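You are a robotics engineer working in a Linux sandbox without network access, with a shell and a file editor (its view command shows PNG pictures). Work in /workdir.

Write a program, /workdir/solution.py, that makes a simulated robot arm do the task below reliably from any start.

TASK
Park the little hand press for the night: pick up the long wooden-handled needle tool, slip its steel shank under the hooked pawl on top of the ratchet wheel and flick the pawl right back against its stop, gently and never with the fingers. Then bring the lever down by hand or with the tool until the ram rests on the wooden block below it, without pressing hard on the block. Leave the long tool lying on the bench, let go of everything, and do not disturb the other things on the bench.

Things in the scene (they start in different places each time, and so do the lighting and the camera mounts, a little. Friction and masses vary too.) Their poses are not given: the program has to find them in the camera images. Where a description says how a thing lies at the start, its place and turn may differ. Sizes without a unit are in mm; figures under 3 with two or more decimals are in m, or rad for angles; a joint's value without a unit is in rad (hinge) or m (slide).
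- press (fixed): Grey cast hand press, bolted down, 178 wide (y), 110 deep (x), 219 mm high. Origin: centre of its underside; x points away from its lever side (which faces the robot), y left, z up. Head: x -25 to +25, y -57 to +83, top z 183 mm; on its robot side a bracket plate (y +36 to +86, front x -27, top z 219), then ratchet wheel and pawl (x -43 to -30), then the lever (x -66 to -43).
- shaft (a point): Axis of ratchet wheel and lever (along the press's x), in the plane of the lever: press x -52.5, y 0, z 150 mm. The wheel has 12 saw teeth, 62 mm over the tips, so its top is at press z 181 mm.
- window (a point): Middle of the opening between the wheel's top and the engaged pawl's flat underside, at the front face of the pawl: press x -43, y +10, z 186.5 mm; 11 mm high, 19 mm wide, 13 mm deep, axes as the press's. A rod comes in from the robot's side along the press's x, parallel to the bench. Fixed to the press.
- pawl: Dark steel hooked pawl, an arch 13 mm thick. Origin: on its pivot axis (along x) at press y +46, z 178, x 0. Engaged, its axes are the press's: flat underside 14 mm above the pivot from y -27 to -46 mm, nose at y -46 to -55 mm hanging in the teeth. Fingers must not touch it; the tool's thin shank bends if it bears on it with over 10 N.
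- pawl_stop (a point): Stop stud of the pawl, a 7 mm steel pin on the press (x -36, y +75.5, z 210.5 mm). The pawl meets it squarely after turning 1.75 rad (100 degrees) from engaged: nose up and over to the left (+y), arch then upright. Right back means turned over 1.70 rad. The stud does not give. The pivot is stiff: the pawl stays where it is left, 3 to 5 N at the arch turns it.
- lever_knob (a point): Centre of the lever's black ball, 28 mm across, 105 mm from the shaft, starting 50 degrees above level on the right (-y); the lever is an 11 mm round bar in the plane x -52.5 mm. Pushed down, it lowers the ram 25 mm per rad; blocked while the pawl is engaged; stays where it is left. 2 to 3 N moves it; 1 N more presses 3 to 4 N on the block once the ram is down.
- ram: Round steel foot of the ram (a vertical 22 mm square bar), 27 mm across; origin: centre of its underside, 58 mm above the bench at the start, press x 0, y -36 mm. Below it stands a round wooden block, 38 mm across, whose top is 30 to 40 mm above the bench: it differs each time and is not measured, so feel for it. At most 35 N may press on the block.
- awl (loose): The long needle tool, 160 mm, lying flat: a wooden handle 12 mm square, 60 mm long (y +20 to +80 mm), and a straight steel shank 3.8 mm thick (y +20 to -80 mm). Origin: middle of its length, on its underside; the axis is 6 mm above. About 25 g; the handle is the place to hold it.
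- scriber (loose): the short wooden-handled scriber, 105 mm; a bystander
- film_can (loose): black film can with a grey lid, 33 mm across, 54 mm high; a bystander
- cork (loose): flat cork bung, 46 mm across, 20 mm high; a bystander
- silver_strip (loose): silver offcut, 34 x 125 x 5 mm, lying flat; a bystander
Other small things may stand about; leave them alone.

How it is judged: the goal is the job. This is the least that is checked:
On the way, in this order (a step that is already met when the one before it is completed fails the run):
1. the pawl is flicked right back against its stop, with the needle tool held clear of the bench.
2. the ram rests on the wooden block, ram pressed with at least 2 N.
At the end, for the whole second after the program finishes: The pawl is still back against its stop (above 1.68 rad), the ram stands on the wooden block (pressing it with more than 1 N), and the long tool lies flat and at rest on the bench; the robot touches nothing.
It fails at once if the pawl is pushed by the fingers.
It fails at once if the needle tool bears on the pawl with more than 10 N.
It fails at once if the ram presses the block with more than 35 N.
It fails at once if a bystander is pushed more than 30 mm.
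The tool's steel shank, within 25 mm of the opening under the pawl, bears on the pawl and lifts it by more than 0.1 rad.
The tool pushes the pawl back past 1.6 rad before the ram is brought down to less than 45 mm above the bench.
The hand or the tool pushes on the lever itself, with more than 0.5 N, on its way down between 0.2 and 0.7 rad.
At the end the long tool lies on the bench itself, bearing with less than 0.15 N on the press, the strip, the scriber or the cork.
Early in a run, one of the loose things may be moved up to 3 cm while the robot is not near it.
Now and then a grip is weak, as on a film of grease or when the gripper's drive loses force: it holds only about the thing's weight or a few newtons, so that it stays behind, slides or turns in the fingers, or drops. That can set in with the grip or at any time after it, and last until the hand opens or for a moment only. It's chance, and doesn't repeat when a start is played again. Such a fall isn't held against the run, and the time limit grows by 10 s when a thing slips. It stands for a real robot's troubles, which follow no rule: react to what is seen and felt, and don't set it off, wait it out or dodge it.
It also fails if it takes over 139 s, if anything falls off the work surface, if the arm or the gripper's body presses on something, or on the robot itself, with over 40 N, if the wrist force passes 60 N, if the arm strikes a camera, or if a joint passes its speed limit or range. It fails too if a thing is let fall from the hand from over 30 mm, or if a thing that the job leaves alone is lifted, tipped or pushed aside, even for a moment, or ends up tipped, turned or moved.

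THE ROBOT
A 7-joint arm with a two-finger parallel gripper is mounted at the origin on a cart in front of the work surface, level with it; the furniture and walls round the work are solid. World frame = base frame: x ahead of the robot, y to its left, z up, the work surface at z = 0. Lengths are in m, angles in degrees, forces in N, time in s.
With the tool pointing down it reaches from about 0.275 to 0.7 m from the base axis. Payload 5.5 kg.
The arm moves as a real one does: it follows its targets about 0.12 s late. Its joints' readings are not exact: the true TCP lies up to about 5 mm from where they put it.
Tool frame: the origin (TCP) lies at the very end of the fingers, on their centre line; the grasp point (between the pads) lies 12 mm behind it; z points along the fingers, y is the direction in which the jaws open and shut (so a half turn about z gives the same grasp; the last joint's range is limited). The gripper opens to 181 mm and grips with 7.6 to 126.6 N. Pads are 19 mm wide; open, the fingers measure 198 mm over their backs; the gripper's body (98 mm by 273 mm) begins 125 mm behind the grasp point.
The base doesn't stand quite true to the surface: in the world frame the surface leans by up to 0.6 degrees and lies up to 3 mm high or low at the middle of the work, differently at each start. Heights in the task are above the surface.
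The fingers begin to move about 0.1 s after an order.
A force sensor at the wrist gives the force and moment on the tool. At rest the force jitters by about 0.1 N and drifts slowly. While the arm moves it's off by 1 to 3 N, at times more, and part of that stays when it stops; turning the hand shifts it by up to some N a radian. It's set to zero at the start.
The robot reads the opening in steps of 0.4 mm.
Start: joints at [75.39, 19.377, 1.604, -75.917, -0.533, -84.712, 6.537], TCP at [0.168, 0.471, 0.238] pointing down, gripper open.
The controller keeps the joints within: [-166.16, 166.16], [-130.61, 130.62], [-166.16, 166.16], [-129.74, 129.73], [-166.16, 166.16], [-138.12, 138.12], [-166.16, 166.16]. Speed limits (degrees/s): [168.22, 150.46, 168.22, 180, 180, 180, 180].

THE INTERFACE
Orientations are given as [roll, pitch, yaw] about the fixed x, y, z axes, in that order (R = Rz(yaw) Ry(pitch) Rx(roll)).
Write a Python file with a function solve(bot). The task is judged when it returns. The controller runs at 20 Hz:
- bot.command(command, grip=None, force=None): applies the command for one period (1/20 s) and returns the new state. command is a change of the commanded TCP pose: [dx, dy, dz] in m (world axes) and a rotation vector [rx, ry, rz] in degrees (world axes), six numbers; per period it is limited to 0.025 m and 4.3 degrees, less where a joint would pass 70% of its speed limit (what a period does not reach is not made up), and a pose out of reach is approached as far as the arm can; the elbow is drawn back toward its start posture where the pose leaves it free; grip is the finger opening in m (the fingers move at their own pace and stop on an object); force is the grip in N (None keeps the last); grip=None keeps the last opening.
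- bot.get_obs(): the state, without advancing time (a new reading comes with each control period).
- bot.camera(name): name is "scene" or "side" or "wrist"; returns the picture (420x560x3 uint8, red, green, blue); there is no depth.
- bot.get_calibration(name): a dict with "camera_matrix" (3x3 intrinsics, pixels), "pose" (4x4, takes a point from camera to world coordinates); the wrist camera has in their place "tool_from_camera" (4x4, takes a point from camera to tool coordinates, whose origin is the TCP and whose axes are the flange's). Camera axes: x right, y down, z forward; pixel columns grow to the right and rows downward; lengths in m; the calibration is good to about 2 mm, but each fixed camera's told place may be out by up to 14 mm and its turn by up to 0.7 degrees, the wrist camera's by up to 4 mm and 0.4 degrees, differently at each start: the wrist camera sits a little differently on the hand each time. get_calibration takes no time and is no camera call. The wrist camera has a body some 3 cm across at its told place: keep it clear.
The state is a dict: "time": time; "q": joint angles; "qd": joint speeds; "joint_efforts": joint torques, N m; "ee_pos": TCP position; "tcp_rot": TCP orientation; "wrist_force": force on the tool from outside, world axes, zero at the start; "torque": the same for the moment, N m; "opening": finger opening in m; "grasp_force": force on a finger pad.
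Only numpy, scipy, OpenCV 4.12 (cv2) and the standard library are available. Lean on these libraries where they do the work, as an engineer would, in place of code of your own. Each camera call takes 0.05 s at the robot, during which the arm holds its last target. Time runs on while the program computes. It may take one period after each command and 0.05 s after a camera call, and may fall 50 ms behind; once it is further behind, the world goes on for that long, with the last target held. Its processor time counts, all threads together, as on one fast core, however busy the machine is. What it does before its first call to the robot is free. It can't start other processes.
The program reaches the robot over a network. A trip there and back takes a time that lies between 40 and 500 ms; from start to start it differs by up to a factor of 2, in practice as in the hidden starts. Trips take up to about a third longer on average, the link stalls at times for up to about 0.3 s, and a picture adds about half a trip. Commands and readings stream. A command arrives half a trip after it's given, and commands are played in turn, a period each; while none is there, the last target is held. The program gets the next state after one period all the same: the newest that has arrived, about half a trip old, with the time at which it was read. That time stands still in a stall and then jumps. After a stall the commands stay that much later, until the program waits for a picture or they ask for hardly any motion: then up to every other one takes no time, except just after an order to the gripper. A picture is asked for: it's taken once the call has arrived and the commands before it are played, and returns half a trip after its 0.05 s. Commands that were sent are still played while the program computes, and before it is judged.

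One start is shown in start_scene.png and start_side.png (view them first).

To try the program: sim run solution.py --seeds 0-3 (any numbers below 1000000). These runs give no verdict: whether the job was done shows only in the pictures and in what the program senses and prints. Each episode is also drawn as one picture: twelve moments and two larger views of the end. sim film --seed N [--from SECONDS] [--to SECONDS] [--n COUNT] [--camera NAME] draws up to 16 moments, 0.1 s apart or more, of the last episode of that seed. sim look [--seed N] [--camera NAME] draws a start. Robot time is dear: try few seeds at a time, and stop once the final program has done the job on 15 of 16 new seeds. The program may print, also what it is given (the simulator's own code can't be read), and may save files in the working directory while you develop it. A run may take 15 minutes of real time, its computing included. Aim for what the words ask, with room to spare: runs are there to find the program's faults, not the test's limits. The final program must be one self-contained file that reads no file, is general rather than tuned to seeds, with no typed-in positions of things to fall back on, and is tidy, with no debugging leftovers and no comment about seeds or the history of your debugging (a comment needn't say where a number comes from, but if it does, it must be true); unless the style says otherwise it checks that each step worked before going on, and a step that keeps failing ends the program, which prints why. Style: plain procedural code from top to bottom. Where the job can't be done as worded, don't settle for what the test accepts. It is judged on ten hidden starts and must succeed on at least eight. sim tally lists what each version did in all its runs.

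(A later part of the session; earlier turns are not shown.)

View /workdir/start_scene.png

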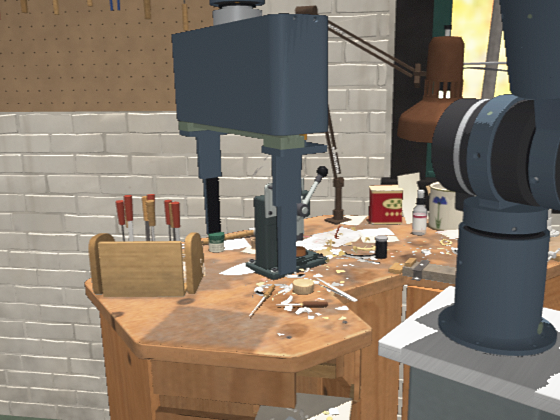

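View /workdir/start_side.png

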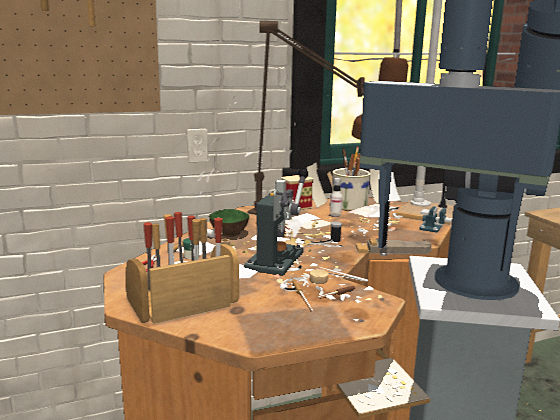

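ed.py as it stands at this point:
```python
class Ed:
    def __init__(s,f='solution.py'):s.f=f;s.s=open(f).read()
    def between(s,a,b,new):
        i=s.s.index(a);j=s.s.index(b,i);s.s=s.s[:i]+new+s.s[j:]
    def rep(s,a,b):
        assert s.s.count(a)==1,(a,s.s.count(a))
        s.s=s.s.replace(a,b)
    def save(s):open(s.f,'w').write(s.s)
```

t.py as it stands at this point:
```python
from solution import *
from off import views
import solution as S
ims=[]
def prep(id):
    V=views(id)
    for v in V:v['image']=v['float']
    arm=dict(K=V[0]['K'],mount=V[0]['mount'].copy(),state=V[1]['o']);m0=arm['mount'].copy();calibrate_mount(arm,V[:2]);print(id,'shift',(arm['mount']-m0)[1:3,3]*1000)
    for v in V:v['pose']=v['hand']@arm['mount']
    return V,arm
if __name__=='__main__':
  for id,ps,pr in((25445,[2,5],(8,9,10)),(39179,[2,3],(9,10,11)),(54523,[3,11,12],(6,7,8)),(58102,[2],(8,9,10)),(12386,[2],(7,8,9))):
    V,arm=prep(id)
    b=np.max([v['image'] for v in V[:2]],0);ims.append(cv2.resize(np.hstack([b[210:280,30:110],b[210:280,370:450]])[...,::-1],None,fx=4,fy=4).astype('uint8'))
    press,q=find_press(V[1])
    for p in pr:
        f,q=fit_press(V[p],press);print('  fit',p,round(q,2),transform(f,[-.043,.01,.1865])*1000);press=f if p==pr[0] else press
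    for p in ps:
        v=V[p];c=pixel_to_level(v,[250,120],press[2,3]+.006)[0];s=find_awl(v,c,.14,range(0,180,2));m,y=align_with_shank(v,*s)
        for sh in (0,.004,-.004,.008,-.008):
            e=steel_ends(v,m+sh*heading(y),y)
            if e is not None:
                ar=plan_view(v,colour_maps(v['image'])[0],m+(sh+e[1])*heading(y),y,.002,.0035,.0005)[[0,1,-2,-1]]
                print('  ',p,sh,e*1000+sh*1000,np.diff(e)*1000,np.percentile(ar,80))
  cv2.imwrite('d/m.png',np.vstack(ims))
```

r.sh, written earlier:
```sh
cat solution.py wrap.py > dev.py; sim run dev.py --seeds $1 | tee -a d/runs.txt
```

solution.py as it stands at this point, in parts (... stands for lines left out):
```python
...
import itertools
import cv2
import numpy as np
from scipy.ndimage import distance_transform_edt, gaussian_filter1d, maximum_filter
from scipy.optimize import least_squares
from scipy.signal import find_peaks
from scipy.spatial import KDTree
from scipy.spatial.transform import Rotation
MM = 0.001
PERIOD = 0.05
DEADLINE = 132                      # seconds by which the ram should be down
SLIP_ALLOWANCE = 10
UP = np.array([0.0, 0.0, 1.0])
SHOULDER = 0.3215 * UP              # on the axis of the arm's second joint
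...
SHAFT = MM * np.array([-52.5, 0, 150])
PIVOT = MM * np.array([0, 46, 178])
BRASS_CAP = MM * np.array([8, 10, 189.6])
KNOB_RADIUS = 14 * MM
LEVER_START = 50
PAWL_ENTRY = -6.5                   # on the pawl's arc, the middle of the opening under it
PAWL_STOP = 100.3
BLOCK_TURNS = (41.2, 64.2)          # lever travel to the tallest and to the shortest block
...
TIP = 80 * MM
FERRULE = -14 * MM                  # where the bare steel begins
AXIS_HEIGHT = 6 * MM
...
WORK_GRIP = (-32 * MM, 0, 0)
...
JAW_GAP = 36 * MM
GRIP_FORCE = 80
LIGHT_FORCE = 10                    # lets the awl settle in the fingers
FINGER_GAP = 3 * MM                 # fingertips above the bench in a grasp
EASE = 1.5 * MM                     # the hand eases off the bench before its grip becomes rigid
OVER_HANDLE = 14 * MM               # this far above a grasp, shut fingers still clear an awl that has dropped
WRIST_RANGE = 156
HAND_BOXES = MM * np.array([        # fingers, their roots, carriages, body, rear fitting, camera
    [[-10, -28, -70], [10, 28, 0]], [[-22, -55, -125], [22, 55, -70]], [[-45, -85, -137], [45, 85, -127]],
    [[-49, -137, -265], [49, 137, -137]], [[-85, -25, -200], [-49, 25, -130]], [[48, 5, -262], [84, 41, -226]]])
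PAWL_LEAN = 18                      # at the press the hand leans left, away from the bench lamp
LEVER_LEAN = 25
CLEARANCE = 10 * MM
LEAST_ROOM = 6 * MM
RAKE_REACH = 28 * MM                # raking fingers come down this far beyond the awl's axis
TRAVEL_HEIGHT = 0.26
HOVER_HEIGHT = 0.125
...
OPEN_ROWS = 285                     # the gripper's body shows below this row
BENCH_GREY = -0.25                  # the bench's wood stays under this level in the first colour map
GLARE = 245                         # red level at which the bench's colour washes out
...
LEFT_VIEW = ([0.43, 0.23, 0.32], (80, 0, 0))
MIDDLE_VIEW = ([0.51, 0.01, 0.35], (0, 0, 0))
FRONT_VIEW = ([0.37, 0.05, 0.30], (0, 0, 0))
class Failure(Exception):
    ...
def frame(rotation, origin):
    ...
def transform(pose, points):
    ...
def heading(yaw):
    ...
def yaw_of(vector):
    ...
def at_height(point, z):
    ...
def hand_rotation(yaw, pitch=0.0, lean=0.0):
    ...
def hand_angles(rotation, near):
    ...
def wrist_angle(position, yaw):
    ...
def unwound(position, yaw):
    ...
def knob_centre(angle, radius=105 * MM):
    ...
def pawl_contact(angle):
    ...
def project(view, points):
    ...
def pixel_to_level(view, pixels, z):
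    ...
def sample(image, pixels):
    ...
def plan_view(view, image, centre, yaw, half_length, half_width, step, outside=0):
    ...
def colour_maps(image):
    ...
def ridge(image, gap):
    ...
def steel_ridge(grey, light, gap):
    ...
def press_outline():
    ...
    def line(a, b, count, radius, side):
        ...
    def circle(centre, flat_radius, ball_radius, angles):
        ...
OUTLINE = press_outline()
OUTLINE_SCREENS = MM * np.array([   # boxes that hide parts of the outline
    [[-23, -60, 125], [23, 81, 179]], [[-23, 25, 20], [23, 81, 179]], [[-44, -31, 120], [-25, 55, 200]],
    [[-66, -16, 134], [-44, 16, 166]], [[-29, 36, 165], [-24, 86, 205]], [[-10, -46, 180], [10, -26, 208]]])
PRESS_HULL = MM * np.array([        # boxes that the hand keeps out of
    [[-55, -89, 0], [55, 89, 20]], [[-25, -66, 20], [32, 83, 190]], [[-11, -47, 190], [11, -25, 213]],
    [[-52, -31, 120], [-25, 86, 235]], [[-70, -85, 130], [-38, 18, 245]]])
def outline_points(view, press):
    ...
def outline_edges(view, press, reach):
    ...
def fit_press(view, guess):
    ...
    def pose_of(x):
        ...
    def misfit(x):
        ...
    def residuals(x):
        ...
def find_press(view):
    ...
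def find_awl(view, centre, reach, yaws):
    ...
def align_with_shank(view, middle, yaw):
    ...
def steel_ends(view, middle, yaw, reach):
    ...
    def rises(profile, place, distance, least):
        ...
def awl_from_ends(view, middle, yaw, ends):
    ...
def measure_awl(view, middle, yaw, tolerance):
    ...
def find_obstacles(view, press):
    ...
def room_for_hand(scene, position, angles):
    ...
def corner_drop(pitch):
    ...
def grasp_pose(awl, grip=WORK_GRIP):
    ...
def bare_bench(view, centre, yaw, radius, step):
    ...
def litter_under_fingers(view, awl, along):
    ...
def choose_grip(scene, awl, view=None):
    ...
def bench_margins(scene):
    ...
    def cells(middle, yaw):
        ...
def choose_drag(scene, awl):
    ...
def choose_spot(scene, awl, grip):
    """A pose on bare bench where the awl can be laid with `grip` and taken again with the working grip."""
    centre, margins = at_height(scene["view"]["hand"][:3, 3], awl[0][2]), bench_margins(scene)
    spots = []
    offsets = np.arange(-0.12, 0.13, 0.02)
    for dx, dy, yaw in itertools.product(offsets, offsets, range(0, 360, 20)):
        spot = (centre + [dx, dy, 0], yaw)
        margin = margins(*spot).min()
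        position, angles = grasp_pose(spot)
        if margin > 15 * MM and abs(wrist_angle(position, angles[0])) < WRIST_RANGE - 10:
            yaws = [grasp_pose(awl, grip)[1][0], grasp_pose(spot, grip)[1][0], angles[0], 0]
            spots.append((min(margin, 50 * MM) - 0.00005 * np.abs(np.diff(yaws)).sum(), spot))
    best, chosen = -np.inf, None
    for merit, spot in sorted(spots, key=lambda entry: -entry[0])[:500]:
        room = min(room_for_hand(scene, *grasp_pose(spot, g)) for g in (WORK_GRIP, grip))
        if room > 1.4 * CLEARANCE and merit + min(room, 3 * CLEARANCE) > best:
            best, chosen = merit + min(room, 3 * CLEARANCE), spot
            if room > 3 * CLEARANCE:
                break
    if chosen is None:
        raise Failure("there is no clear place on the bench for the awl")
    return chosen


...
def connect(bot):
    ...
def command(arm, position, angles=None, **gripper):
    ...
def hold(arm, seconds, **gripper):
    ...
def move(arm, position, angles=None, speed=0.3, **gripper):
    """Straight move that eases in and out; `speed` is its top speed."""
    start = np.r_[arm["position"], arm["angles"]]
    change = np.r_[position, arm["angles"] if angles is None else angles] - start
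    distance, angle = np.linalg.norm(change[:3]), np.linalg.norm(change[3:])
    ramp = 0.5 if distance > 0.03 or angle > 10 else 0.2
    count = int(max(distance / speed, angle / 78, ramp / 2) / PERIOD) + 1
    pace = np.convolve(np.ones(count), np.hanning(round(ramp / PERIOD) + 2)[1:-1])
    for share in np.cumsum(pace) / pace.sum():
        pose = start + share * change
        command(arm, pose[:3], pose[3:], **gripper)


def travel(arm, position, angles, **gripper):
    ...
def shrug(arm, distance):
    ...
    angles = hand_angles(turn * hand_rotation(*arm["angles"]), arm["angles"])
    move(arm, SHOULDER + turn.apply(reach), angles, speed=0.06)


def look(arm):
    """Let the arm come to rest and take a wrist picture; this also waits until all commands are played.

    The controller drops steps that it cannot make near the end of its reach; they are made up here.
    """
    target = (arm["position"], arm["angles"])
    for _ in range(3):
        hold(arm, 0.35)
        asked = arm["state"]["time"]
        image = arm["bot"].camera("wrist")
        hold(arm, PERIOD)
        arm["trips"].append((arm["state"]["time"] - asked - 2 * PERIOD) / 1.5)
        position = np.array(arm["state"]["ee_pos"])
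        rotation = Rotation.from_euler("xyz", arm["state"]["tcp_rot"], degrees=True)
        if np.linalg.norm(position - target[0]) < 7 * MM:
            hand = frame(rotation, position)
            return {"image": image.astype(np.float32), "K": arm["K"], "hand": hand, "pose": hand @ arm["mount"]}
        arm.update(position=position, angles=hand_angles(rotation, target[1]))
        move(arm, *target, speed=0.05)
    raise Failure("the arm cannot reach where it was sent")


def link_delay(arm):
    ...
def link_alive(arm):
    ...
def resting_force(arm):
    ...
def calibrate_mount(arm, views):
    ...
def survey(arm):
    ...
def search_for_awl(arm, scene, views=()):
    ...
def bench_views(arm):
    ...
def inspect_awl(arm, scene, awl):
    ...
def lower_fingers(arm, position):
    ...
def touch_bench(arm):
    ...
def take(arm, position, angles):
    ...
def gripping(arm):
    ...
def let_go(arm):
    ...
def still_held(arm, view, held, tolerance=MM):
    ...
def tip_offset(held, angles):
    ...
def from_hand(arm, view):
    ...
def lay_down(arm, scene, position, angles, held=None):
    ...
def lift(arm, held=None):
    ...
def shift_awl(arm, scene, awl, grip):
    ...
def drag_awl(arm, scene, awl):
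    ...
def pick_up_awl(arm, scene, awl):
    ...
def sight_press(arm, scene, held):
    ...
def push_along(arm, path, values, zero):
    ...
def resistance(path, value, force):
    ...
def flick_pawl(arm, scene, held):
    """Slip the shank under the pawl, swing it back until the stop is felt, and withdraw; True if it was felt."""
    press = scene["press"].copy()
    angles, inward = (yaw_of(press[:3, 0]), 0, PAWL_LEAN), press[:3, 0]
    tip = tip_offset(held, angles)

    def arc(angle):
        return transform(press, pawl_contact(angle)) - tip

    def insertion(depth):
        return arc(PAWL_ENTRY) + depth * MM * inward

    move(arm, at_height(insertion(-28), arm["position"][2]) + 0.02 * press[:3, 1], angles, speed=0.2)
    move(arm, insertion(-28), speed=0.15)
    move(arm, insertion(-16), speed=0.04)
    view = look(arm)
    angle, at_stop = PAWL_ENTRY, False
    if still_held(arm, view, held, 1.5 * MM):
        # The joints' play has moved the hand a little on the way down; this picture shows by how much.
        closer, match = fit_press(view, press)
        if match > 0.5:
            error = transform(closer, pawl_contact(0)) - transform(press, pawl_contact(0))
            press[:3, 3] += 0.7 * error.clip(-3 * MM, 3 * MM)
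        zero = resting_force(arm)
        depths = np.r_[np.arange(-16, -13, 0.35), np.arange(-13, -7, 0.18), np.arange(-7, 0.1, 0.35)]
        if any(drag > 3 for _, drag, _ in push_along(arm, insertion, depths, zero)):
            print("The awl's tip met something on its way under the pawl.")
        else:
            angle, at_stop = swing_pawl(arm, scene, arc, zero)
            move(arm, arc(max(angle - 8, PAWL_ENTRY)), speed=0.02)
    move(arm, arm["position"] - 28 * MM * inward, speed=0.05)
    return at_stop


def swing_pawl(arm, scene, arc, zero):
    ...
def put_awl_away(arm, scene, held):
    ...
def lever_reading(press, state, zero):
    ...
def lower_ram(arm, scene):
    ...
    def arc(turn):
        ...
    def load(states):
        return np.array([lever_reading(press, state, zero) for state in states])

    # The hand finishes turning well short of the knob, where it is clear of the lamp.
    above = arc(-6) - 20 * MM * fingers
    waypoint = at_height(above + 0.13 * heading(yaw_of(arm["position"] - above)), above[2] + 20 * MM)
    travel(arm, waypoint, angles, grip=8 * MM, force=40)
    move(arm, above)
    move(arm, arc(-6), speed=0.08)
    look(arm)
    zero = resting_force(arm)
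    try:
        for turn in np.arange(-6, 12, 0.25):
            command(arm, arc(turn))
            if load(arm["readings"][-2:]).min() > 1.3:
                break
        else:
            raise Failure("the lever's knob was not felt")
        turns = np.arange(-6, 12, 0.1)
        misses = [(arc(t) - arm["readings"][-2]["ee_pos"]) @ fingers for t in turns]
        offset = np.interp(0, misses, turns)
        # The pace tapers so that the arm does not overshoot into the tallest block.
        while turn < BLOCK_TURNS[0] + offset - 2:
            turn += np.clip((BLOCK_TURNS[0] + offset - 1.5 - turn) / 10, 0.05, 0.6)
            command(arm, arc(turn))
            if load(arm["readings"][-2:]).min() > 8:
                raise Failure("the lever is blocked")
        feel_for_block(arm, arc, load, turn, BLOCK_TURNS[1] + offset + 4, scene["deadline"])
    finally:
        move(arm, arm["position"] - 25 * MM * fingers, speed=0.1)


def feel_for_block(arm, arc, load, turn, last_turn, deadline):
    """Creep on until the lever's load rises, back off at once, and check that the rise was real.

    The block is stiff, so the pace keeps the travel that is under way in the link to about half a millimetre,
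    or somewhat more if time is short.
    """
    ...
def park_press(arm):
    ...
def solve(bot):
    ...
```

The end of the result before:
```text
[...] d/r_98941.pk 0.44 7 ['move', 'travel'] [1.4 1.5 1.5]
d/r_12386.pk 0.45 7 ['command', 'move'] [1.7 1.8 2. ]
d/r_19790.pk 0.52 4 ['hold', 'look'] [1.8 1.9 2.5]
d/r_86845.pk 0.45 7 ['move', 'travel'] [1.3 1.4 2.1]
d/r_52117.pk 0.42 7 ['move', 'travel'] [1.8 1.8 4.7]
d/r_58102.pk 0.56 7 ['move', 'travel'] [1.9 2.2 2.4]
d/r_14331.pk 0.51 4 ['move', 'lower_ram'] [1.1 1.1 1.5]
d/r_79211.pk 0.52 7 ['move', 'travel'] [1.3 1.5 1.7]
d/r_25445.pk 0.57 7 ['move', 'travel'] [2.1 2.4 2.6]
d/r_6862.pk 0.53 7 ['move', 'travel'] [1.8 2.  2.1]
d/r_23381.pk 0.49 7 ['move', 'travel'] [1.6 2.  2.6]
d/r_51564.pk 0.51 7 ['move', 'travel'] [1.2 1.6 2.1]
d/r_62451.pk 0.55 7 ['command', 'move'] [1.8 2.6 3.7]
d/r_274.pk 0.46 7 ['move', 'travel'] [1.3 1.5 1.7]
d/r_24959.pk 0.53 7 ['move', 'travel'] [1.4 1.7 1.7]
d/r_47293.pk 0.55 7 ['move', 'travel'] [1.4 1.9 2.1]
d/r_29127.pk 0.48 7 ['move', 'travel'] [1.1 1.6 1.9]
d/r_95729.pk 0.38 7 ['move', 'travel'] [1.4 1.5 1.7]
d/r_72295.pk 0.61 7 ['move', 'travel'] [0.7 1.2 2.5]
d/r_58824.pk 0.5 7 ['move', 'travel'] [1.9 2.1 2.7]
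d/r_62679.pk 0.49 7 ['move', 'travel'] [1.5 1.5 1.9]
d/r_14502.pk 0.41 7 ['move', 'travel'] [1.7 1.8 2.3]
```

```bash
cd /workdir && python3 - <<'E'
import pickle,numpy as np,glob
E=[]
for f in glob.glob('d/r_*.pk'):
  if '89586' in f:continue
  D=pickle.load(open(f,'rb'));l=D['log']
  for k,_,_ in D['pics']:
    if k<len(l) and 'feel_for_block' not in l[k]['fn']:
      r,p,y=l[k]['tcp_rot'];le=(180-r+180)%360-180;E.append(max(min(abs(le-a) for a in (0,18)),min(abs(abs(p)-a) for a in (0,12,25,35))))
print(len(E),np.sort(E)[-12:].round(2))
from ed import Ed
e=Ed()
e.rep("np.linalg.norm(change[:3]), np.linalg.norm(change[3:])","np.linalg.norm(change[:3]), np.abs(change[3:]) @ [1, 2, 1]")
e.rep("steps that it cannot make near the end of its reach; they are made up here.","steps that are beyond the joints' reach or speed; they are made up here.")
e.rep('''        if np.linalg.norm(position - target[0]) < 7 * MM:
''','''        angles = hand_angles(rotation, target[1])
        in_place = np.linalg.norm(position - target[0]) < 6 * MM
        if in_place and np.abs(angles - target[1]).max() < 0.7:
''')
e.rep("arm.update(position=position, angles=hand_angles(rotation, target[1]))","arm.update(position=target[0] if in_place else position, angles=angles)")
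e.save()
E
awk 'length>120' solution.py; python3 -m pyflakes solution.py; md5sum solution.py; sh r.sh 805,703 | grep -v "choose_grip\|still_held (True"
```

```text
503 [0.24 0.24 0.24 0.27 0.28 0.74 0.75 0.76 0.77 0.78 0.81 0.88]
ef5673c24f6f1ff1623f456c9d260042  solution.py
seed 805: stopped at 139.01 s: out of time (139.01 s, 2.21 s of it while the program computed)
  peaks (forces smoothed over 0.04 s; joint_speed as a share of its limit): {'wrist_N': 24.51, 'joint_speed': 0.61}
  printed:
    id 27771
      [5.4 p1] find_press [511.3 -85.   -2. ] -17.3 q0.69
      [5.4 p1] find_awl 1.0
      [5.4 p1] search_for_awl [548.1 281.3   4. ] 206.0
      [9.9 p2] find_awl 0.95
      [9.9 p2] measure_awl [555.8 300.2   3.2] 206.3
      [9.9 p2] choose_drag ((array([0.511 , 0.2781, 0.0022]), (np.float64(26.337315261363983), 12, 0)), array([-0.0627, -0.0311,  0.    ]), True)
      [19.7 p2] lower_fingers ('dz mm', np.float64(-0.5))
      [26.9 p3] find_awl 1.0
      [26.9 p3] measure_awl [493.4 269.1   2.8] 206.0
      [26.9 p3] choose_spot [430.1 230.9   2.8] 140.0
      [30.4 p3] lower_fingers ('dz mm', np.float64(-0.6))
    The grip is weak; closing the fingers again.
      [40.5 p6] find_awl 1.0
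      [40.5 p6] measure_awl [495.4 267.7   0.5] 206.0
      [40.5 p6] choose_spot [430.1 230.9   0.5] 140.0
      [47.8 p6] lower_fingers ('dz mm', np.float64(1.5))
      [64.5 p10] find_awl 1.0
      [64.5 p10] measure_awl [437.6 224.8   2.8] 138.9
      [64.5 p10] choose_spot [410.1 270.9   2.8] 40.0
      [67.5 p10] lower_fingers ('dz mm', np.float64(-1.3))
      [81.7 p14] find_awl 1.0
      [81.7 p14] measure_awl [408.2 270.6   3.4] 40.5
      [84.2 p14] lower_fingers ('dz mm', np.float64(-1.9))
      [86.0 p15] measure_awl [33.3 -0.2  2.7] 0.1
      [92.2 p17] sight_press (True, array([514.5, -81.8,  -2.5]), '')
      [95.6 p18] still_held (False, array([0. , 2.9]))
      [96.2 p18] flick_pawl False
    The pawl is not back yet; taking a fresh grip on the awl.
      [106.0 p20] find_awl 1.0
      [106.0 p20] measure_awl [410.7 272.7   2.7] 40.6
      [108.4 p20] lower_fingers ('dz mm', np.float64(-1.2))
    The grip is weak; closing the fingers again.
      [112.8 p22] measure_awl [32.2 -0.3  0.9] 0.0
      [118.9 p24] sight_press (True, array([514.8, -81.8,  -2.4]), '')
      [122.3 p25] still_held (False, array([0. , 2.8]))
      [123.0 p25] flick_pawl False
    The pawl is not back yet; taking a fresh grip on the awl.
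      [132.6 p27] find_awl 1.0
      [132.6 p27] measure_awl [410.9 273.    3.8] 40.4
      [135.0 p27] lower_fingers ('dz mm', np.float64(-2.3))
      [136.9 p28] measure_awl [32.9 -0.3  3. ] 0.0
seed 703: ran (108.63 s, 1.27 s of it while the program computed)
  peaks (forces smoothed over 0.04 s; joint_speed as a share of its limit): {'wrist_N': 13.13, 'joint_speed': 0.42}
  printed:
    id 25984
      [5.2 p1] find_press [535.   47.3  -2.9] -0.1 q0.77
      [5.2 p1] find_awl 0.84
      [5.2 p1] search_for_awl [498.7 345.9   3.1] 164.0
      [11.1 p2] find_awl 0.82
      [11.1 p2] measure_awl [525.3 337.3   3.5] 164.0
      [11.1 p2] choose_spot [430.2 290.7   3.5] 20.0
      [20.0 p2] lower_fingers ('dz mm', np.float64(-1.7))
    The grip is weak; closing the fingers again.
      [36.7 p7] find_awl 1.0
      [36.7 p7] measure_awl [429.1 290.4   5.7] 20.7
      [39.3 p7] lower_fingers ('dz mm', np.float64(-4.4))
      [41.3 p8] measure_awl [31.9 -0.2  5.5] 0.0
      [47.1 p10] sight_press (True, array([534.5,  48.5,  -3.7]), '')
    Stop felt at 103.4 degrees: 5.4 N, against 2.8 N on the way.
        gap to pawl mm 5.2 max 5.6
      [65.4 p12] flick_pawl True
      [74.3 p14] find_awl 1.0
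      [74.3 p14] measure_awl [429.6 289.3   5.2] 21.0
    Block felt after 50.2 degrees: 5.3 N more on the knob.
      [106.2 p16] feel_for_block (np.float64(39.9), np.float64(0.7))
      [106.6 p16] lower_ram ('trip', np.float64(0.46))
    The press is parked.
seed 703 drawn, picture: /workdir/pics/film_112_703.png
seed 805 drawn, picture: /workdir/pics/film_112_805.png
2 run
```

```bash
cd /workdir && cat > s12.py <<'E'
from t import *
import glob,pickle,io,contextlib
ims=[]
for id,p in ((27771,18),(27771,25),(89586,10),(25984,11),(14502,7),(62679,10),(274,6),(63942,10)):
    V,arm=prep(id);v=from_hand(arm,V[p]);c=project(v,np.array([.112,0,.003])).astype(int)
    ims.append(cv2.resize(v['image'][0:70,c[0]-35:c[0]+35],None,fx=5.5,fy=5.5,interpolation=cv2.INTER_CUBIC))
cv2.imwrite('d/m.png',np.vstack([np.hstack(ims[:4]),np.hstack(ims[4:])])[...,::-1].clip(0,255).astype('uint8'))
V,arm=prep(27771);press,_=find_press(V[1]);sc=dict(obstacles=find_obstacles(V[0],press),view=V[0],first_awl=(np.array([.5481,.2813,.004]),206))
a=(np.array([.4934,.2691,.0028]),206);g=choose_grip(sc,a);s=choose_spot(sc,a,g);print(g,s,[room_for_hand(sc,*grasp_pose(s,k)) for k in (g,WORK_GRIP)],bench_margins(sc)(*s).min())
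b=(np.array([.4376,.2248,.0028]),138.9);print(room_for_hand(sc,*grasp_pose(b)))
E
python3 s12.py | grep -v shift
```

View /workdir/d/m.png

```text
(-0.032, 180, 25) (array([0.4301, 0.2309, 0.0028]), 140) [np.float64(0.07354921504886447), np.float64(0.018147843571102443)] 0.04939635614091387
0.00788372155322266
```

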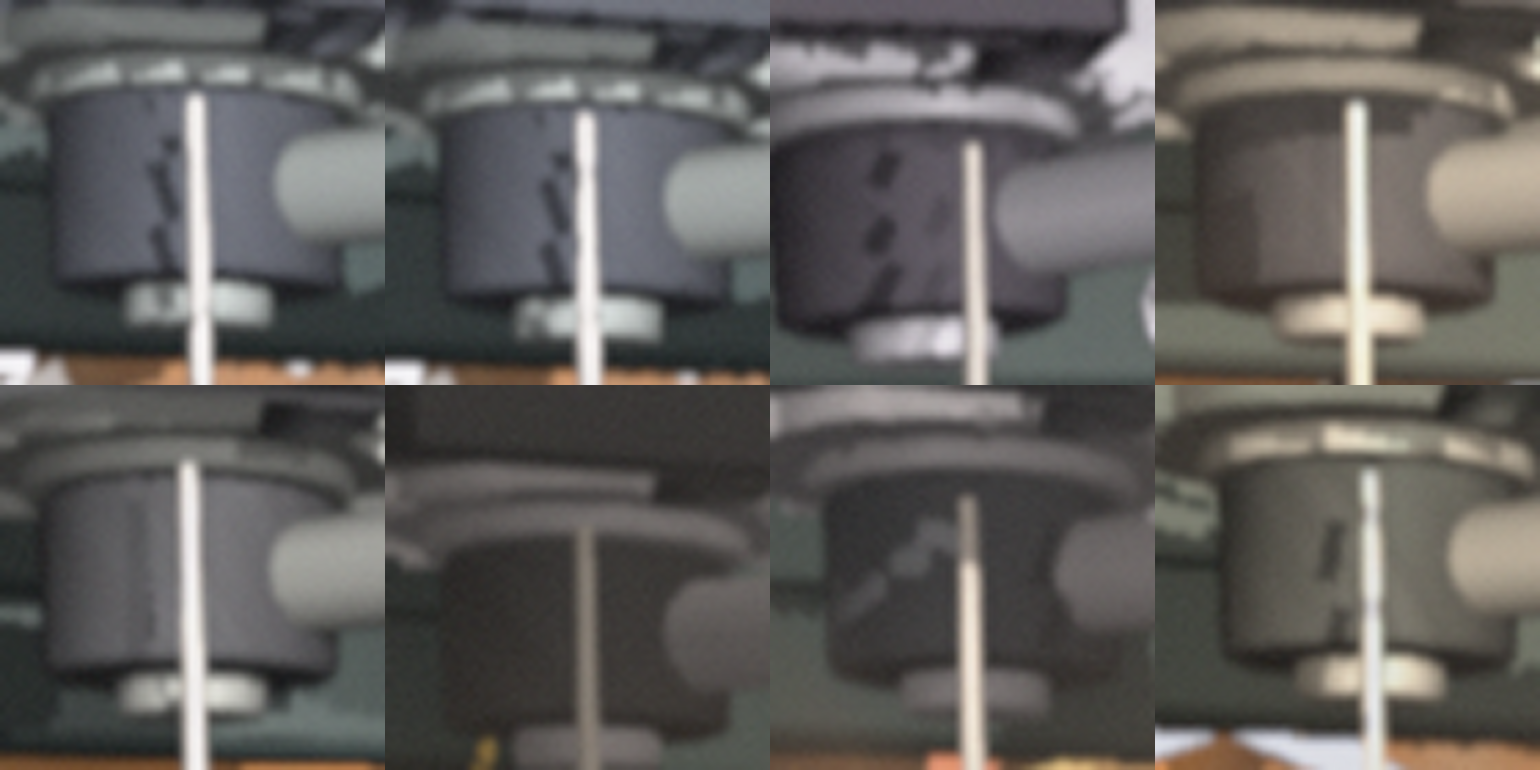

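```bash
cd /workdir && python3 - <<'E'
from ed import Ed
e=Ed()
e.rep('''    angle, at_stop = PAWL_ENTRY, False
    if still_held(arm, view, held, 1.5 * MM):
''','''    firm = still_held(arm, view, held, 1.5 * MM)
    if not firm and gripping(arm):      # a glint behind the tip can deceive: look again against the lever's plain hub
        move(arm, insertion(-21), speed=0.04)
        firm = still_held(arm, look(arm), held, 1.5 * MM)
        move(arm, insertion(-16), speed=0.04)
        look(arm)
    angle, at_stop = PAWL_ENTRY, False
    if firm:
''')
e.rep("angles[0], 0]\n","angles[0], 0, angles[0], 90]\n")
e.rep('''        if room > 1.4 * CLEARANCE and merit + min(room, 3 * CLEARANCE) > best:
            best, chosen = merit + min(room, 3 * CLEARANCE), spot
''','''        merit += 2 * min(room, 3 * CLEARANCE)
        if room > 1.4 * CLEARANCE and merit > best:
            best, chosen = merit, spot
''')
e.rep(".max() < 0.7:",".max() < 0.5:")
e.save()
E
awk 'length>120' solution.py; python3 -m pyflakes solution.py; cat > s13.py <<'E'
from t import *
import glob,io,contextlib,time
for f in sorted(glob.glob('d/r_*.pk')):
    id=int(f[4:-3])
    with contextlib.redirect_stdout(io.StringIO()):V,arm=prep(id)
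    press,_=find_press(V[1])
    a=max((find_awl(v,pixel_to_level(v,[280,140],.006)[0],.25,range(0,180,2)) for v in V[:2]),key=lambda m:m[1])[0]
    sc=dict(obstacles=find_obstacles(V[0],press),view=V[0],first_awl=a);g=choose_grip(sc,a);t=time.time()
    try:s=choose_spot(sc,a,g);print(id,g,(s[0]*1000).round(),s[1],[round(1000*room_for_hand(sc,*grasp_pose(s,k))) for k in (g,WORK_GRIP)],round(1000*bench_margins(sc)(*s).min()),round(time.time()-t,2))
    except Failure as e:print(id,g,e)
E
python3 s13.py
```

```text
12386 (-0.032, 0, 0) [470. 311.   6.] 0 [88, 88] 50 0.16
14331 (-0.032, 0, 0) [430. 251.   6.] 20 [66, 66] 52 0.14
14502 (-0.05, 0, 0) [430. 271.   6.] 20 [49, 38] 53 0.14
19790 (-0.05, 0, 0) [451. 311.   6.] 20 [33, 33] 56 0.15
23381 (-0.032, 0, -12) [410. 311.   6.] 20 [65, 84] 35 0.12
24959 (-0.032, 0, 0) [430. 291.   6.] 20 [82, 82] 50 0.15
25131 (-0.032, 0, 0) [490. 311.   6.] 0 [68, 68] 51 0.14
25445 (-0.066, 0, 0) [410. 271.   6.] 40 [106, 74] 50 0.14
25984 (-0.032, 0, 0) [430. 291.   6.] 20 [30, 30] 52 0.14
274 (-0.032, 0, 0) [410. 271.   6.] 40 [75, 75] 50 0.15
27771 (-0.05, 180, 0) [430. 211.   6.] 340 [79, 95] 49 0.15
29127 (-0.032, 0, 0) [431. 251.   6.] 20 [68, 68] 50 0.14
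33628 (-0.032, 0, 0) [450. 271.   6.] 0 [98, 98] 53 0.16
34384 (-0.032, 0, 0) [430. 211.   6.] 340 [95, 95] 51 0.15
39179 (-0.032, 0, -12) [411. 271.   6.] 40 [36, 63] 52 0.15
42261 (-0.032, 0, 0) [430. 271.   6.] 20 [89, 89] 53 0.13
47293 (-0.032, 0, 0) [450. 291.   6.] 0 [89, 89] 55 0.14
51564 (-0.05, 0, -12) [430. 211.   6.] 340 [79, 90] 51 0.14
52117 (-0.032, 0, 0) [410. 271.   6.] 340 [31, 31] 28 0.19
54523 (-0.032, 0, 0) [410. 271.   6.] 40 [53, 53] 46 0.14
58102 (-0.05, 0, 12) [490. 311.   6.] 0 [105, 57] 50 0.16
58824 (-0.032, 180, 12) [430. 271.   6.] 0 [59, 83] 50 0.17
61987 (-0.032, 0, 0) [430. 271.   6.] 0 [120, 120] 51 0.14
62451 (-0.032, 0, 0) [470. 291.   6.] 300 [44, 44] 21 0.24
62679 (-0.05, 0, 0) [430. 271.   6.] 20 [106, 89] 53 0.14
63942 (-0.05, 0, -12) [410. 291.   6.] 40 [34, 46] 41 0.14
6862 (-0.032, 0, 0) [491. 311.   6.] 0 [68, 68] 56 0.15
72295 (-0.05, 180, 0) [471. 291.   6.] 0 [71, 75] 53 0.13
79211 (-0.05, 180, 0) [431. 271.   6.] 0 [110, 116] 50 0.13
79497 (-0.066, 0, 25) [490. 311.   6.] 0 [134, 46] 50 0.12
86845 (-0.032, 0, 0) [431. 271.   6.] 20 [82, 82] 53 0.13
89586 (-0.05, 180, 0) [470. 311.   6.] 0 [70, 63] 50 0.14
95729 (-0.032, 0, 0) [430. 251.   6.] 20 [88, 88] 52 0.14
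9880 (-0.032, 180, 0) [430. 331.   6.] 20 [71, 71] 40 0.14
98941 (-0.032, 0, 0) [430. 251.   6.] 20 [67, 67] 50 0.14
98946 (-0.05, 180, 0) [491. 331.   6.] 0 [37, 37] 43 0.14
```

```bash
cd /workdir && md5sum solution.py; sim run solution.py --seeds 805,900-902 | tee d/final6.txt | grep -v drawn
```

```text
b78edb6311198973a73303c97c777e7e  solution.py
seed 805: ran (115.98 s, 1.35 s of it while the program computed)
  peaks (forces smoothed over 0.04 s; joint_speed as a share of its limit): {'wrist_N': 15.56, 'joint_speed': 0.65}
  printed:
    Stop felt at 105.6 degrees: 6.1 N, against 2.8 N on the way.
    Block felt after 46.0 degrees: 5.9 N more on the knob.
    The press is parked.
seed 900: ran (77.48 s, 1.25 s of it while the program computed)
  peaks (forces smoothed over 0.04 s; joint_speed as a share of its limit): {'wrist_N': 19.91, 'joint_speed': 0.38}
  printed:
    Stop felt at 105.3 degrees: 5.7 N, against 2.7 N on the way.
    Block felt after 46.9 degrees: 4.8 N more on the knob.
    The press is parked.
seed 901: ran (78.64 s, 1.14 s of it while the program computed)
  peaks (forces smoothed over 0.04 s; joint_speed as a share of its limit): {'wrist_N': 19.66, 'joint_speed': 0.27}
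  printed:
    Stop felt at 103.8 degrees: 5.9 N, against 2.6 N on the way.
    Block felt after 47.2 degrees: 4.5 N more on the knob.
    The press is parked.
seed 902: ran (103.69 s, 1.18 s of it while the program computed)
  peaks (forces smoothed over 0.04 s; joint_speed as a share of its limit): {'wrist_N': 26.21, 'joint_speed': 0.39}
  printed:
    Stop felt at 103.3 degrees: 5.5 N, against 2.7 N on the way.
    Block felt after 63.2 degrees: 5.8 N more on the knob.
    The press is parked.
4 run
```

```bash
cd /workdir && sim run solution.py --seeds 903-906 | tee -a d/final6.txt | grep -v drawn
```

```text
seed 903: ran (114.98 s, 1.05 s of it while the program computed)
  peaks (forces smoothed over 0.04 s; joint_speed as a share of its limit): {'wrist_N': 23.33, 'joint_speed': 0.58}
  printed:
    Stop felt at 104.6 degrees: 6.2 N, against 2.8 N on the way.
    Block felt after 60.4 degrees: 6.2 N more on the knob.
    The press is parked.
seed 904: ran (114.66 s, 1.12 s of it while the program computed)
  peaks (forces smoothed over 0.04 s; joint_speed as a share of its limit): {'wrist_N': 20.93, 'joint_speed': 0.33}
  printed:
    Stop felt at 103.1 degrees: 5.8 N, against 2.7 N on the way.
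    Block felt after 58.9 degrees: 4.6 N more on the knob.
    The press is parked.
seed 905: ran (120.92 s, 1.04 s of it while the program computed)
  peaks (forces smoothed over 0.04 s; joint_speed as a share of its limit): {'wrist_N': 18.43, 'joint_speed': 0.31}
  printed:
    Stop felt at 104.5 degrees: 5.9 N, against 2.6 N on the way.
    Block felt after 61.5 degrees: 4.9 N more on the knob.
    The press is parked.
seed 906: ran (121.83 s, 1.32 s of it while the program computed)
  peaks (forces smoothed over 0.04 s; joint_speed as a share of its limit): {'wrist_N': 34.24, 'joint_speed': 0.31}
  printed:
    The grip is weak; closing the fingers again.
    Stop felt at 104.3 degrees: 5.7 N, against 2.5 N on the way.
    Block felt after 59.5 degrees: 4.5 N more on the knob.
    The press is parked.
4 run
```

```bash
cd /workdir && sim run solution.py --seeds 907-911 | tee -a d/final6.txt | grep -v drawn
```

```text
seed 907: ran (114.92 s, 1.44 s of it while the program computed)
  peaks (forces smoothed over 0.04 s; joint_speed as a share of its limit): {'wrist_N': 15.48, 'joint_speed': 0.41}
  printed:
    Stop felt at 103.8 degrees: 5.8 N, against 2.5 N on the way.
    Block felt after 54.1 degrees: 4.3 N more on the knob.
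    The press is parked.
seed 908: ran (90.14 s, 1.09 s of it while the program computed)
  peaks (forces smoothed over 0.04 s; joint_speed as a share of its limit): {'wrist_N': 17.62, 'joint_speed': 0.55}
  printed:
    Stop felt at 103.5 degrees: 6.7 N, against 2.5 N on the way.
    Block felt after 46.1 degrees: 4.7 N more on the knob.
    The press is parked.
seed 909: ran (115.47 s, 1.14 s of it while the program computed)
  peaks (forces smoothed over 0.04 s; joint_speed as a share of its limit): {'wrist_N': 11.86, 'joint_speed': 0.36}
  printed:
    Stop felt at 105.8 degrees: 5.6 N, against 2.5 N on the way.
    Block felt after 58.7 degrees: 2.4 N more on the knob.
    The press is parked.
seed 910: ran (130.43 s, 1.21 s of it while the program computed)
  peaks (forces smoothed over 0.04 s; joint_speed as a share of its limit): {'wrist_N': 17.48, 'joint_speed': 0.7}
  printed:
    The grip is weak; closing the fingers again.
    Stop felt at 104.2 degrees: 5.5 N, against 2.6 N on the way.
    Block felt after 62.8 degrees: 4.3 N more on the knob.
    The press is parked.
seed 911: ran (134.82 s, 1.12 s of it while the program computed)
  peaks (forces smoothed over 0.04 s; joint_speed as a share of its limit): {'wrist_N': 24.96, 'joint_speed': 0.56}
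  printed:
    The grip is weak; closing the fingers again.
    Stop felt at 103.6 degrees: 6.7 N, against 2.9 N on the way.
    Block felt after 65.6 degrees: 5.9 N more on the knob.
    The press is parked.
5 run
```

```bash
cd /workdir && sim run solution.py --seeds 912-915 | tee -a d/final6.txt | grep -v drawn; sim tally | tail -40; ls pics | grep "_9[01][0-9]"
```

```text
seed 912: ran (128.55 s, 3.52 s of it while the program computed)
  peaks (forces smoothed over 0.04 s; joint_speed as a share of its limit): {'wrist_N': 17.15, 'joint_speed': 0.6}
  printed:
    Stop felt at 103.9 degrees: 5.7 N, against 2.8 N on the way.
    Block felt after 56.4 degrees: 5.5 N more on the knob.
    The press is parked.
seed 913: ran (110.77 s, 1.29 s of it while the program computed)
  peaks (forces smoothed over 0.04 s; joint_speed as a share of its limit): {'wrist_N': 22.48, 'joint_speed': 0.41}
  printed:
    Stop felt at 105.0 degrees: 5.3 N, against 2.6 N on the way.
    Block felt after 49.6 degrees: 5.5 N more on the knob.
    The press is parked.
seed 914: ran (116.38 s, 1.02 s of it while the program computed)
  peaks (forces smoothed over 0.04 s; joint_speed as a share of its limit): {'wrist_N': 12.64, 'joint_speed': 0.4}
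  printed:
    Stop felt at 102.6 degrees: 5.8 N, against 2.5 N on the way.
    Block felt after 66.1 degrees: 2.4 N more on the knob.
    The press is parked.
seed 915: stopped at 16.57 s: the force at the wrist passed 60 N (16.57 s, 1.09 s of it while the program computed)
  peaks (forces smoothed over 0.04 s; joint_speed as a share of its limit): {'wrist_N': 60.14, 'joint_speed': 0.5}
4 run
versions 1-26: 68 runs
version 27, solution.py: 8 runs, on seeds 400-407; peak wrist force 28 N, highest fall 2 mm, largest shift of a thing to be left alone 0 mm
version 28, devT.py: 1 runs, on seeds 404; peak wrist force 28 N, highest fall 2 mm, largest shift of a thing to be left alone 0 mm
version 29, dev.py: 3 runs, on seeds 105,203,404; peak wrist force 32 N, highest fall 4 mm, largest shift of a thing to be left alone 0 mm
version 30, solution.py: 4 runs, on seeds 404,500-502; peak wrist force 26 N, highest fall 8 mm, largest shift of a thing to be left alone 0 mm
version 31, devS.py: 1 runs, on seeds 502; peak wrist force 2 N, highest fall 0 mm, largest shift of a thing to be left alone 0 mm
version 32, dev.py: 2 runs, on seeds 105,502; peak wrist force 32 N, highest fall 2 mm, largest shift of a thing to be left alone 0 mm
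version 33, solution.py: 4 runs, on seeds 502,600-602; peak wrist force 29 N, highest fall 5 mm, largest shift of a thing to be left alone 0 mm
version 34, solution.py: 8 runs, on seeds 700-707; peak wrist force 65 N, highest fall 7 mm, largest shift of a thing to be left alone 0 mm
version 35, devT.py: 3 runs, on seeds 703-705; peak wrist force 68 N, highest fall 1 mm, largest shift of a thing to be left alone 0 mm
version 36, solution.py: 8 runs, on seeds 800-807; peak wrist force 27 N, highest fall 7 mm, largest shift of a thing to be left alone 0 mm
version 37, dev.py: 2 runs, on seeds 703,805; peak wrist force 24 N, highest fall 2 mm, largest shift of a thing to be left alone 0 mm
version 38, solution.py as it stands: 17 runs, on seeds 805,900-915; peak wrist force 60 N, highest fall 7 mm, largest shift of a thing to be left alone 0 mm
film_116_900.png
film_116_901.png
film_116_902.png
film_120_903.png
film_120_904.png
film_120_905.png
film_120_906.png
film_125_907.png
film_125_908.png
film_125_909.png
film_125_910.png
film_125_911.png
film_129_912.png
film_129_913.png
film_129_914.png
film_129_915.png
```

```bash
cd /workdir && sim film --seed 915 --from 9 --to 16.5 --n 12 --camera wrist; python3 - <<'E'
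import cv2,glob,numpy as np
fs=sorted(glob.glob('pics/film_1[12]?_9[01]?.png'),key=lambda f:f[-7:])
ims=[]
for f in fs:
    im=cv2.imread(f)[800:1110,690:1090].copy();cv2.putText(im,f[-7:-4],(5,20),0,.7,(0,255,255),2);ims.append(im)
cv2.imwrite('d/m.png',np.vstack([np.hstack(ims[i:i+4]) for i in range(0,16,4)]))
E
```

View /workdir/d/m.png

View /workdir/pics/film_129_915.png

```text
picture: /workdir/pics/part_10_915.png
```

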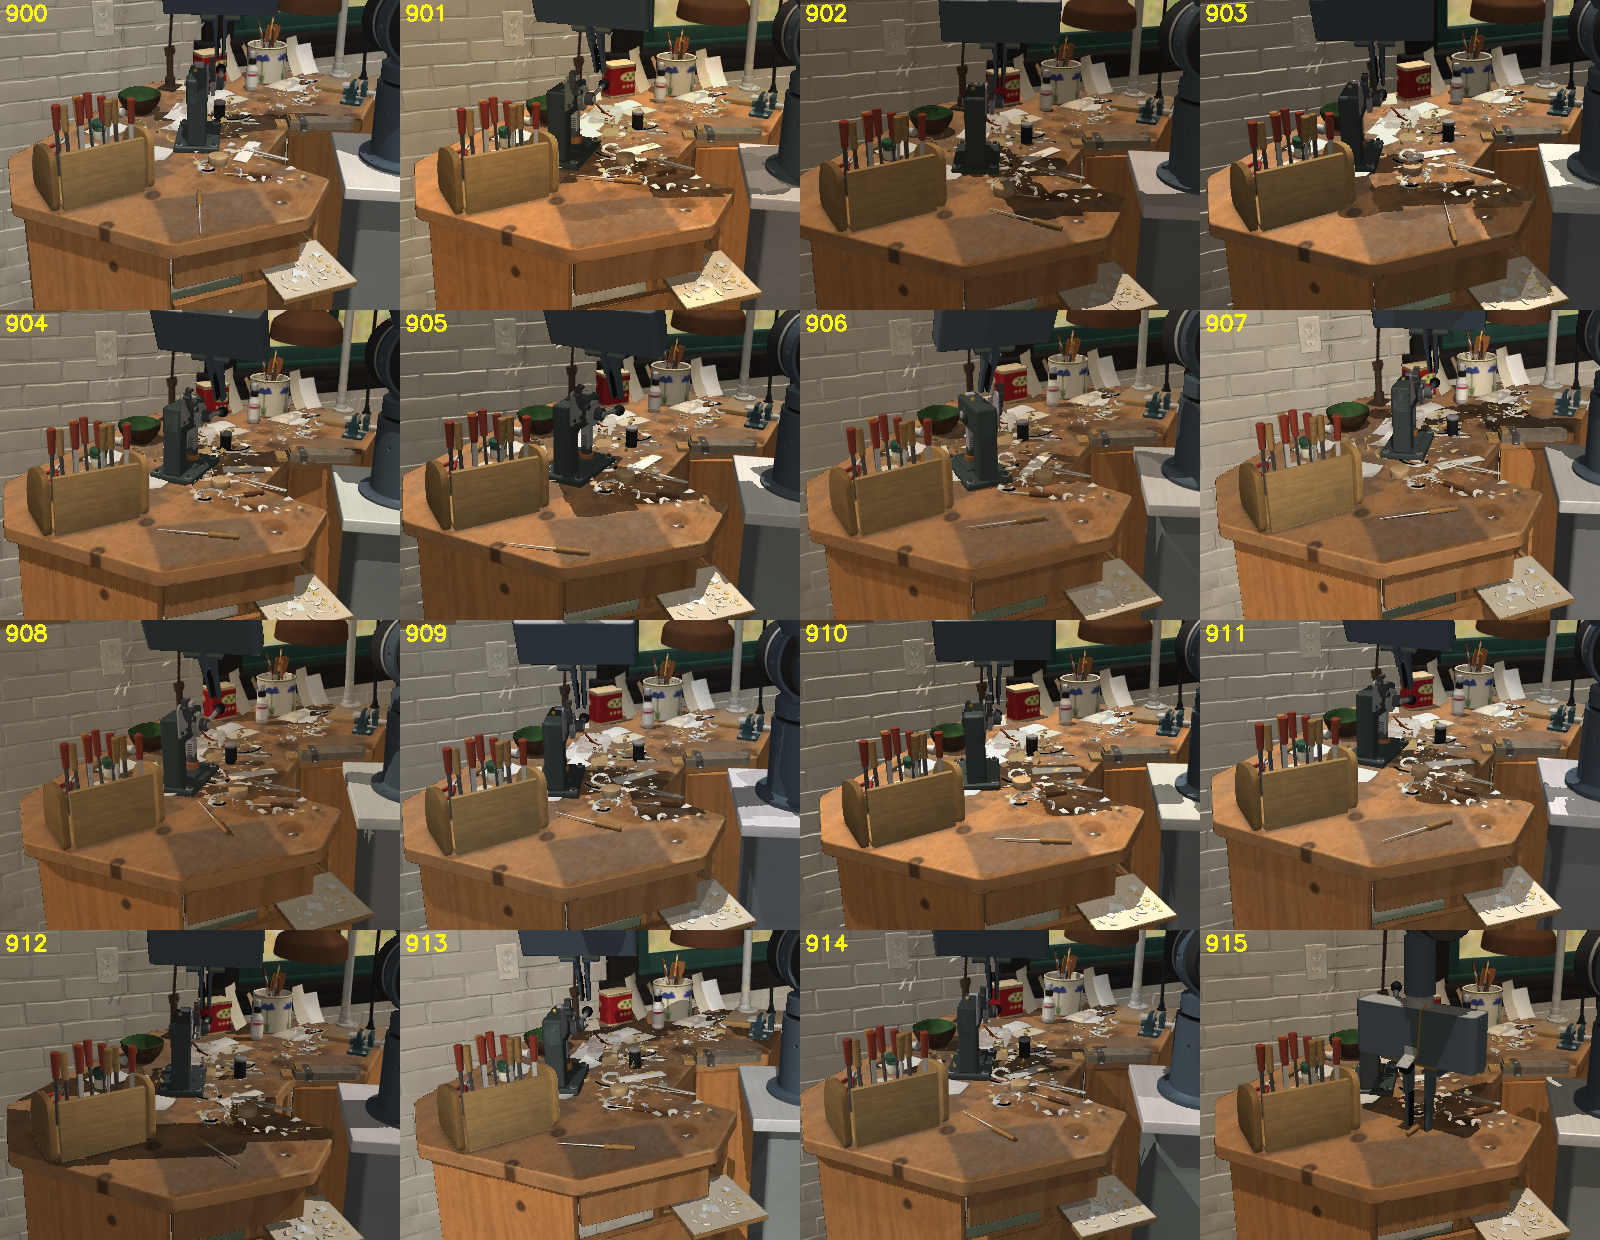

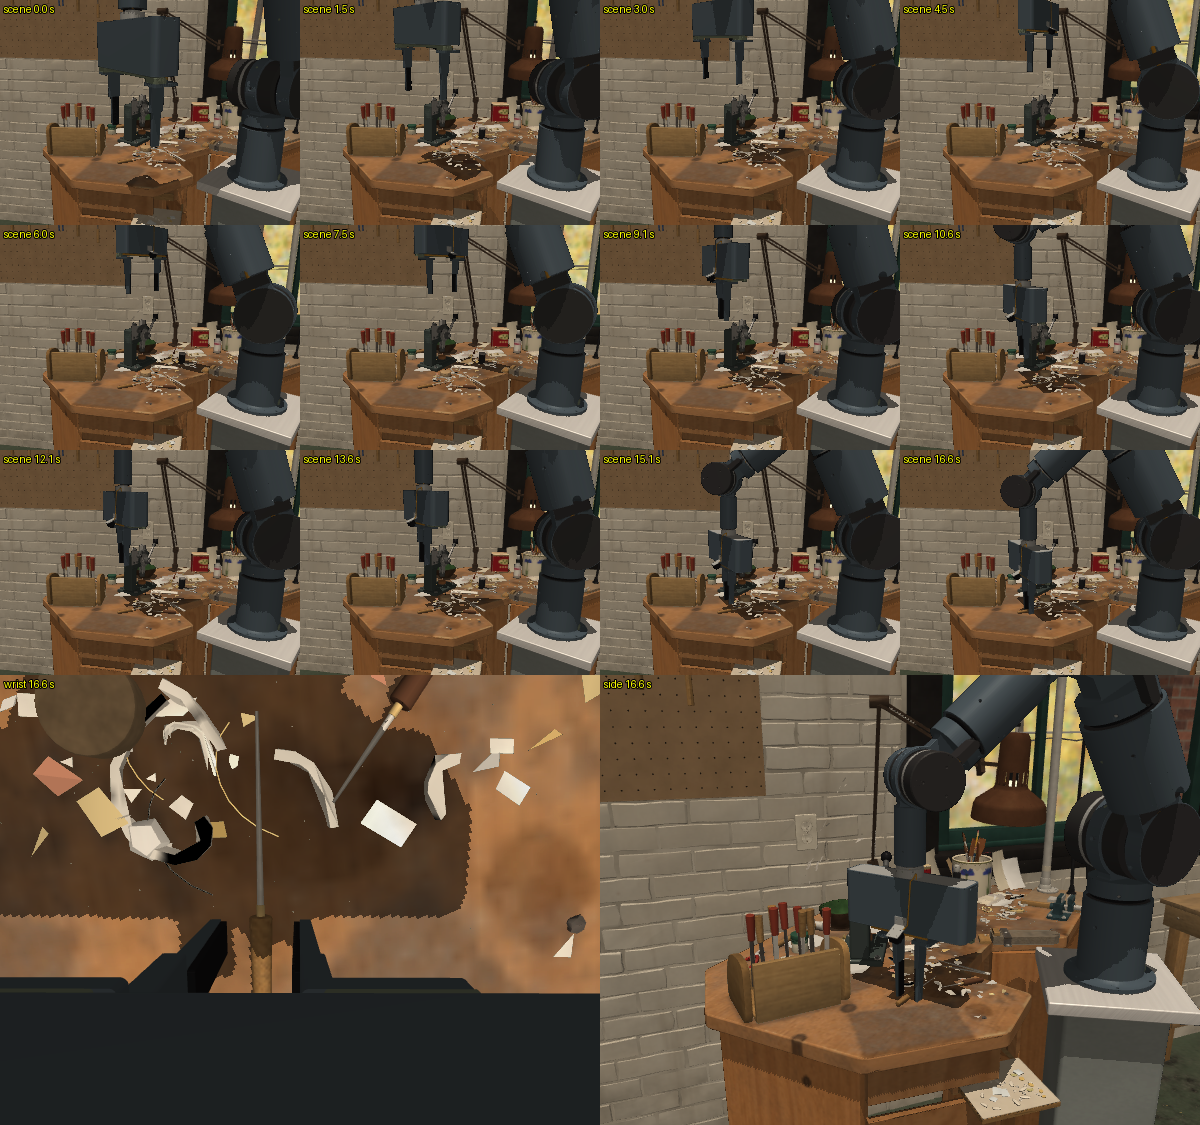

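```bash
cd /workdir && md5sum solution.py; wc -l solution.py; python3 -m pyflakes solution.py; grep -n -i "seed\|open(\|pickle\|debug\|TODO" solution.py; grep -n "#" solution.py | cut -c1-150; sim tally | head -5
```

```text
b78edb6311198973a73303c97c777e7e  solution.py
1082 solution.py
18:DEADLINE = 132                      # seconds by which the ram should be down
21:SHOULDER = 0.3215 * UP              # on the axis of the arm's second joint
23:# The press, in its own frame.
29:PAWL_ENTRY = -6.5                   # on the pawl's arc, the middle of the opening under it
31:BLOCK_TURNS = (41.2, 64.2)          # lever travel to the tallest and to the shortest block
33:# The awl, along its axis from its middle toward its tip.
35:FERRULE = -14 * MM                  # where the bare steel begins
37:# A grip is (place along the awl, turn of the hand, pitch of the hand). This one keeps the tip in the camera's view.
40:# The hand.
43:LIGHT_FORCE = 10                    # lets the awl settle in the fingers
44:FINGER_GAP = 3 * MM                 # fingertips above the bench in a grasp
45:EASE = 1.5 * MM                     # the hand eases off the bench before its grip becomes rigid
46:OVER_HANDLE = 14 * MM               # this far above a grasp, shut fingers still clear an awl that has dropped
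48:HAND_BOXES = MM * np.array([        # fingers, their roots, carriages, body, rear fitting, camera
51:PAWL_LEAN = 18                      # at the press the hand leans left, away from the bench lamp
55:RAKE_REACH = 28 * MM                # raking fingers come down this far beyond the awl's axis
59:# The wrist picture.
60:OPEN_ROWS = 285                     # the gripper's body shows below this row
61:BENCH_GREY = -0.25                  # the bench's wood stays under this level in the first colour map
62:GLARE = 245                         # red level at which the bench's colour washes out
64:# Hand poses (position, angles) from which the bench is searched.
74:# ---------------------------------------------------------------- geometry
129:# ---------------------------------------------------------------- pictures
176:# ---------------------------------------------------------------- finding the press
192:    line([15.4, 25, 173.2], [15.4, 73, 173.2], 10, 9.8, [1, 0, 0])                  # head
196:        line([10.85 * s, -44, 212.3], [10.85 * s, -28, 212.3], 6, 0, [s, 0, 0])     # top of the ram
198:        line(*bar, 8, 5.4, [s, 0, 0])                                               # lever
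199:        line([-41, 75.5, 210.5], [-33, 75.5, 210.5], 5, 3.3, [0, s, 0])             # stop stud
200:        line([55.2 * s, -81, 10], [55.2 * s, 81, 10], 24, 0, [s, 0, 0])             # base
203:            circle(np.array([42 * s, y, 15.3]), 7.4, 0, range(0, 360, 30))          # bolts
209:OUTLINE_SCREENS = MM * np.array([   # boxes that hide parts of the outline
212:PRESS_HULL = MM * np.array([        # boxes that the hand keeps out of
281:# ---------------------------------------------------------------- finding the awl
335:    # The brass ferrule and shadows make steps of their own: the one wanted lies a shank's length behind the tip.
360:# ---------------------------------------------------------------- room for the hand and the awl
370:    between = np.linspace(pairs[:, 0], pairs[:, 1], 9).reshape(-1, 3)       # plain-handled files stand there
498:# ---------------------------------------------------------------- moving and looking
613:# ---------------------------------------------------------------- the steps of the job
676:        # Centre on an awl that was out of place; otherwise try from higher up.
705:    step = PERIOD * 0.8 * MM / link_delay(arm)      # little travel may be under way in the link at the touch
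865:    height = 250 if scene["pawl"] > 0 else 238      # a pawl that is part way over stands taller
916:    if not firm and gripping(arm):      # a glint behind the tip can deceive: look again against the lever's plain hub
923:        # The joints' play has moved the hand a little on the way down; this picture shows by how much.
952:    if sliding < 1.2:       # an earlier try left the pawl nearly back: allow for the stiffest pivot
992:    # The hand finishes turning well short of the knob, where it is clear of the lamp.
1010:        # The pace tapers so that the arm does not overshoot into the tallest block.
versions 1-26: 68 runs
version 27, solution.py: 8 runs, on seeds 400-407; peak wrist force 28 N, highest fall 2 mm, largest shift of a thing to be left alone 0 mm
version 28, devT.py: 1 runs, on seeds 404; peak wrist force 28 N, highest fall 2 mm, largest shift of a thing to be left alone 0 mm
version 29, dev.py: 3 runs, on seeds 105,203,404; peak wrist force 32 N, highest fall 4 mm, largest shift of a thing to be left alone 0 mm
version 30, solution.py: 4 runs, on seeds 404,500-502; peak wrist force 26 N, highest fall 8 mm, largest shift of a thing to be left alone 0 mm
```

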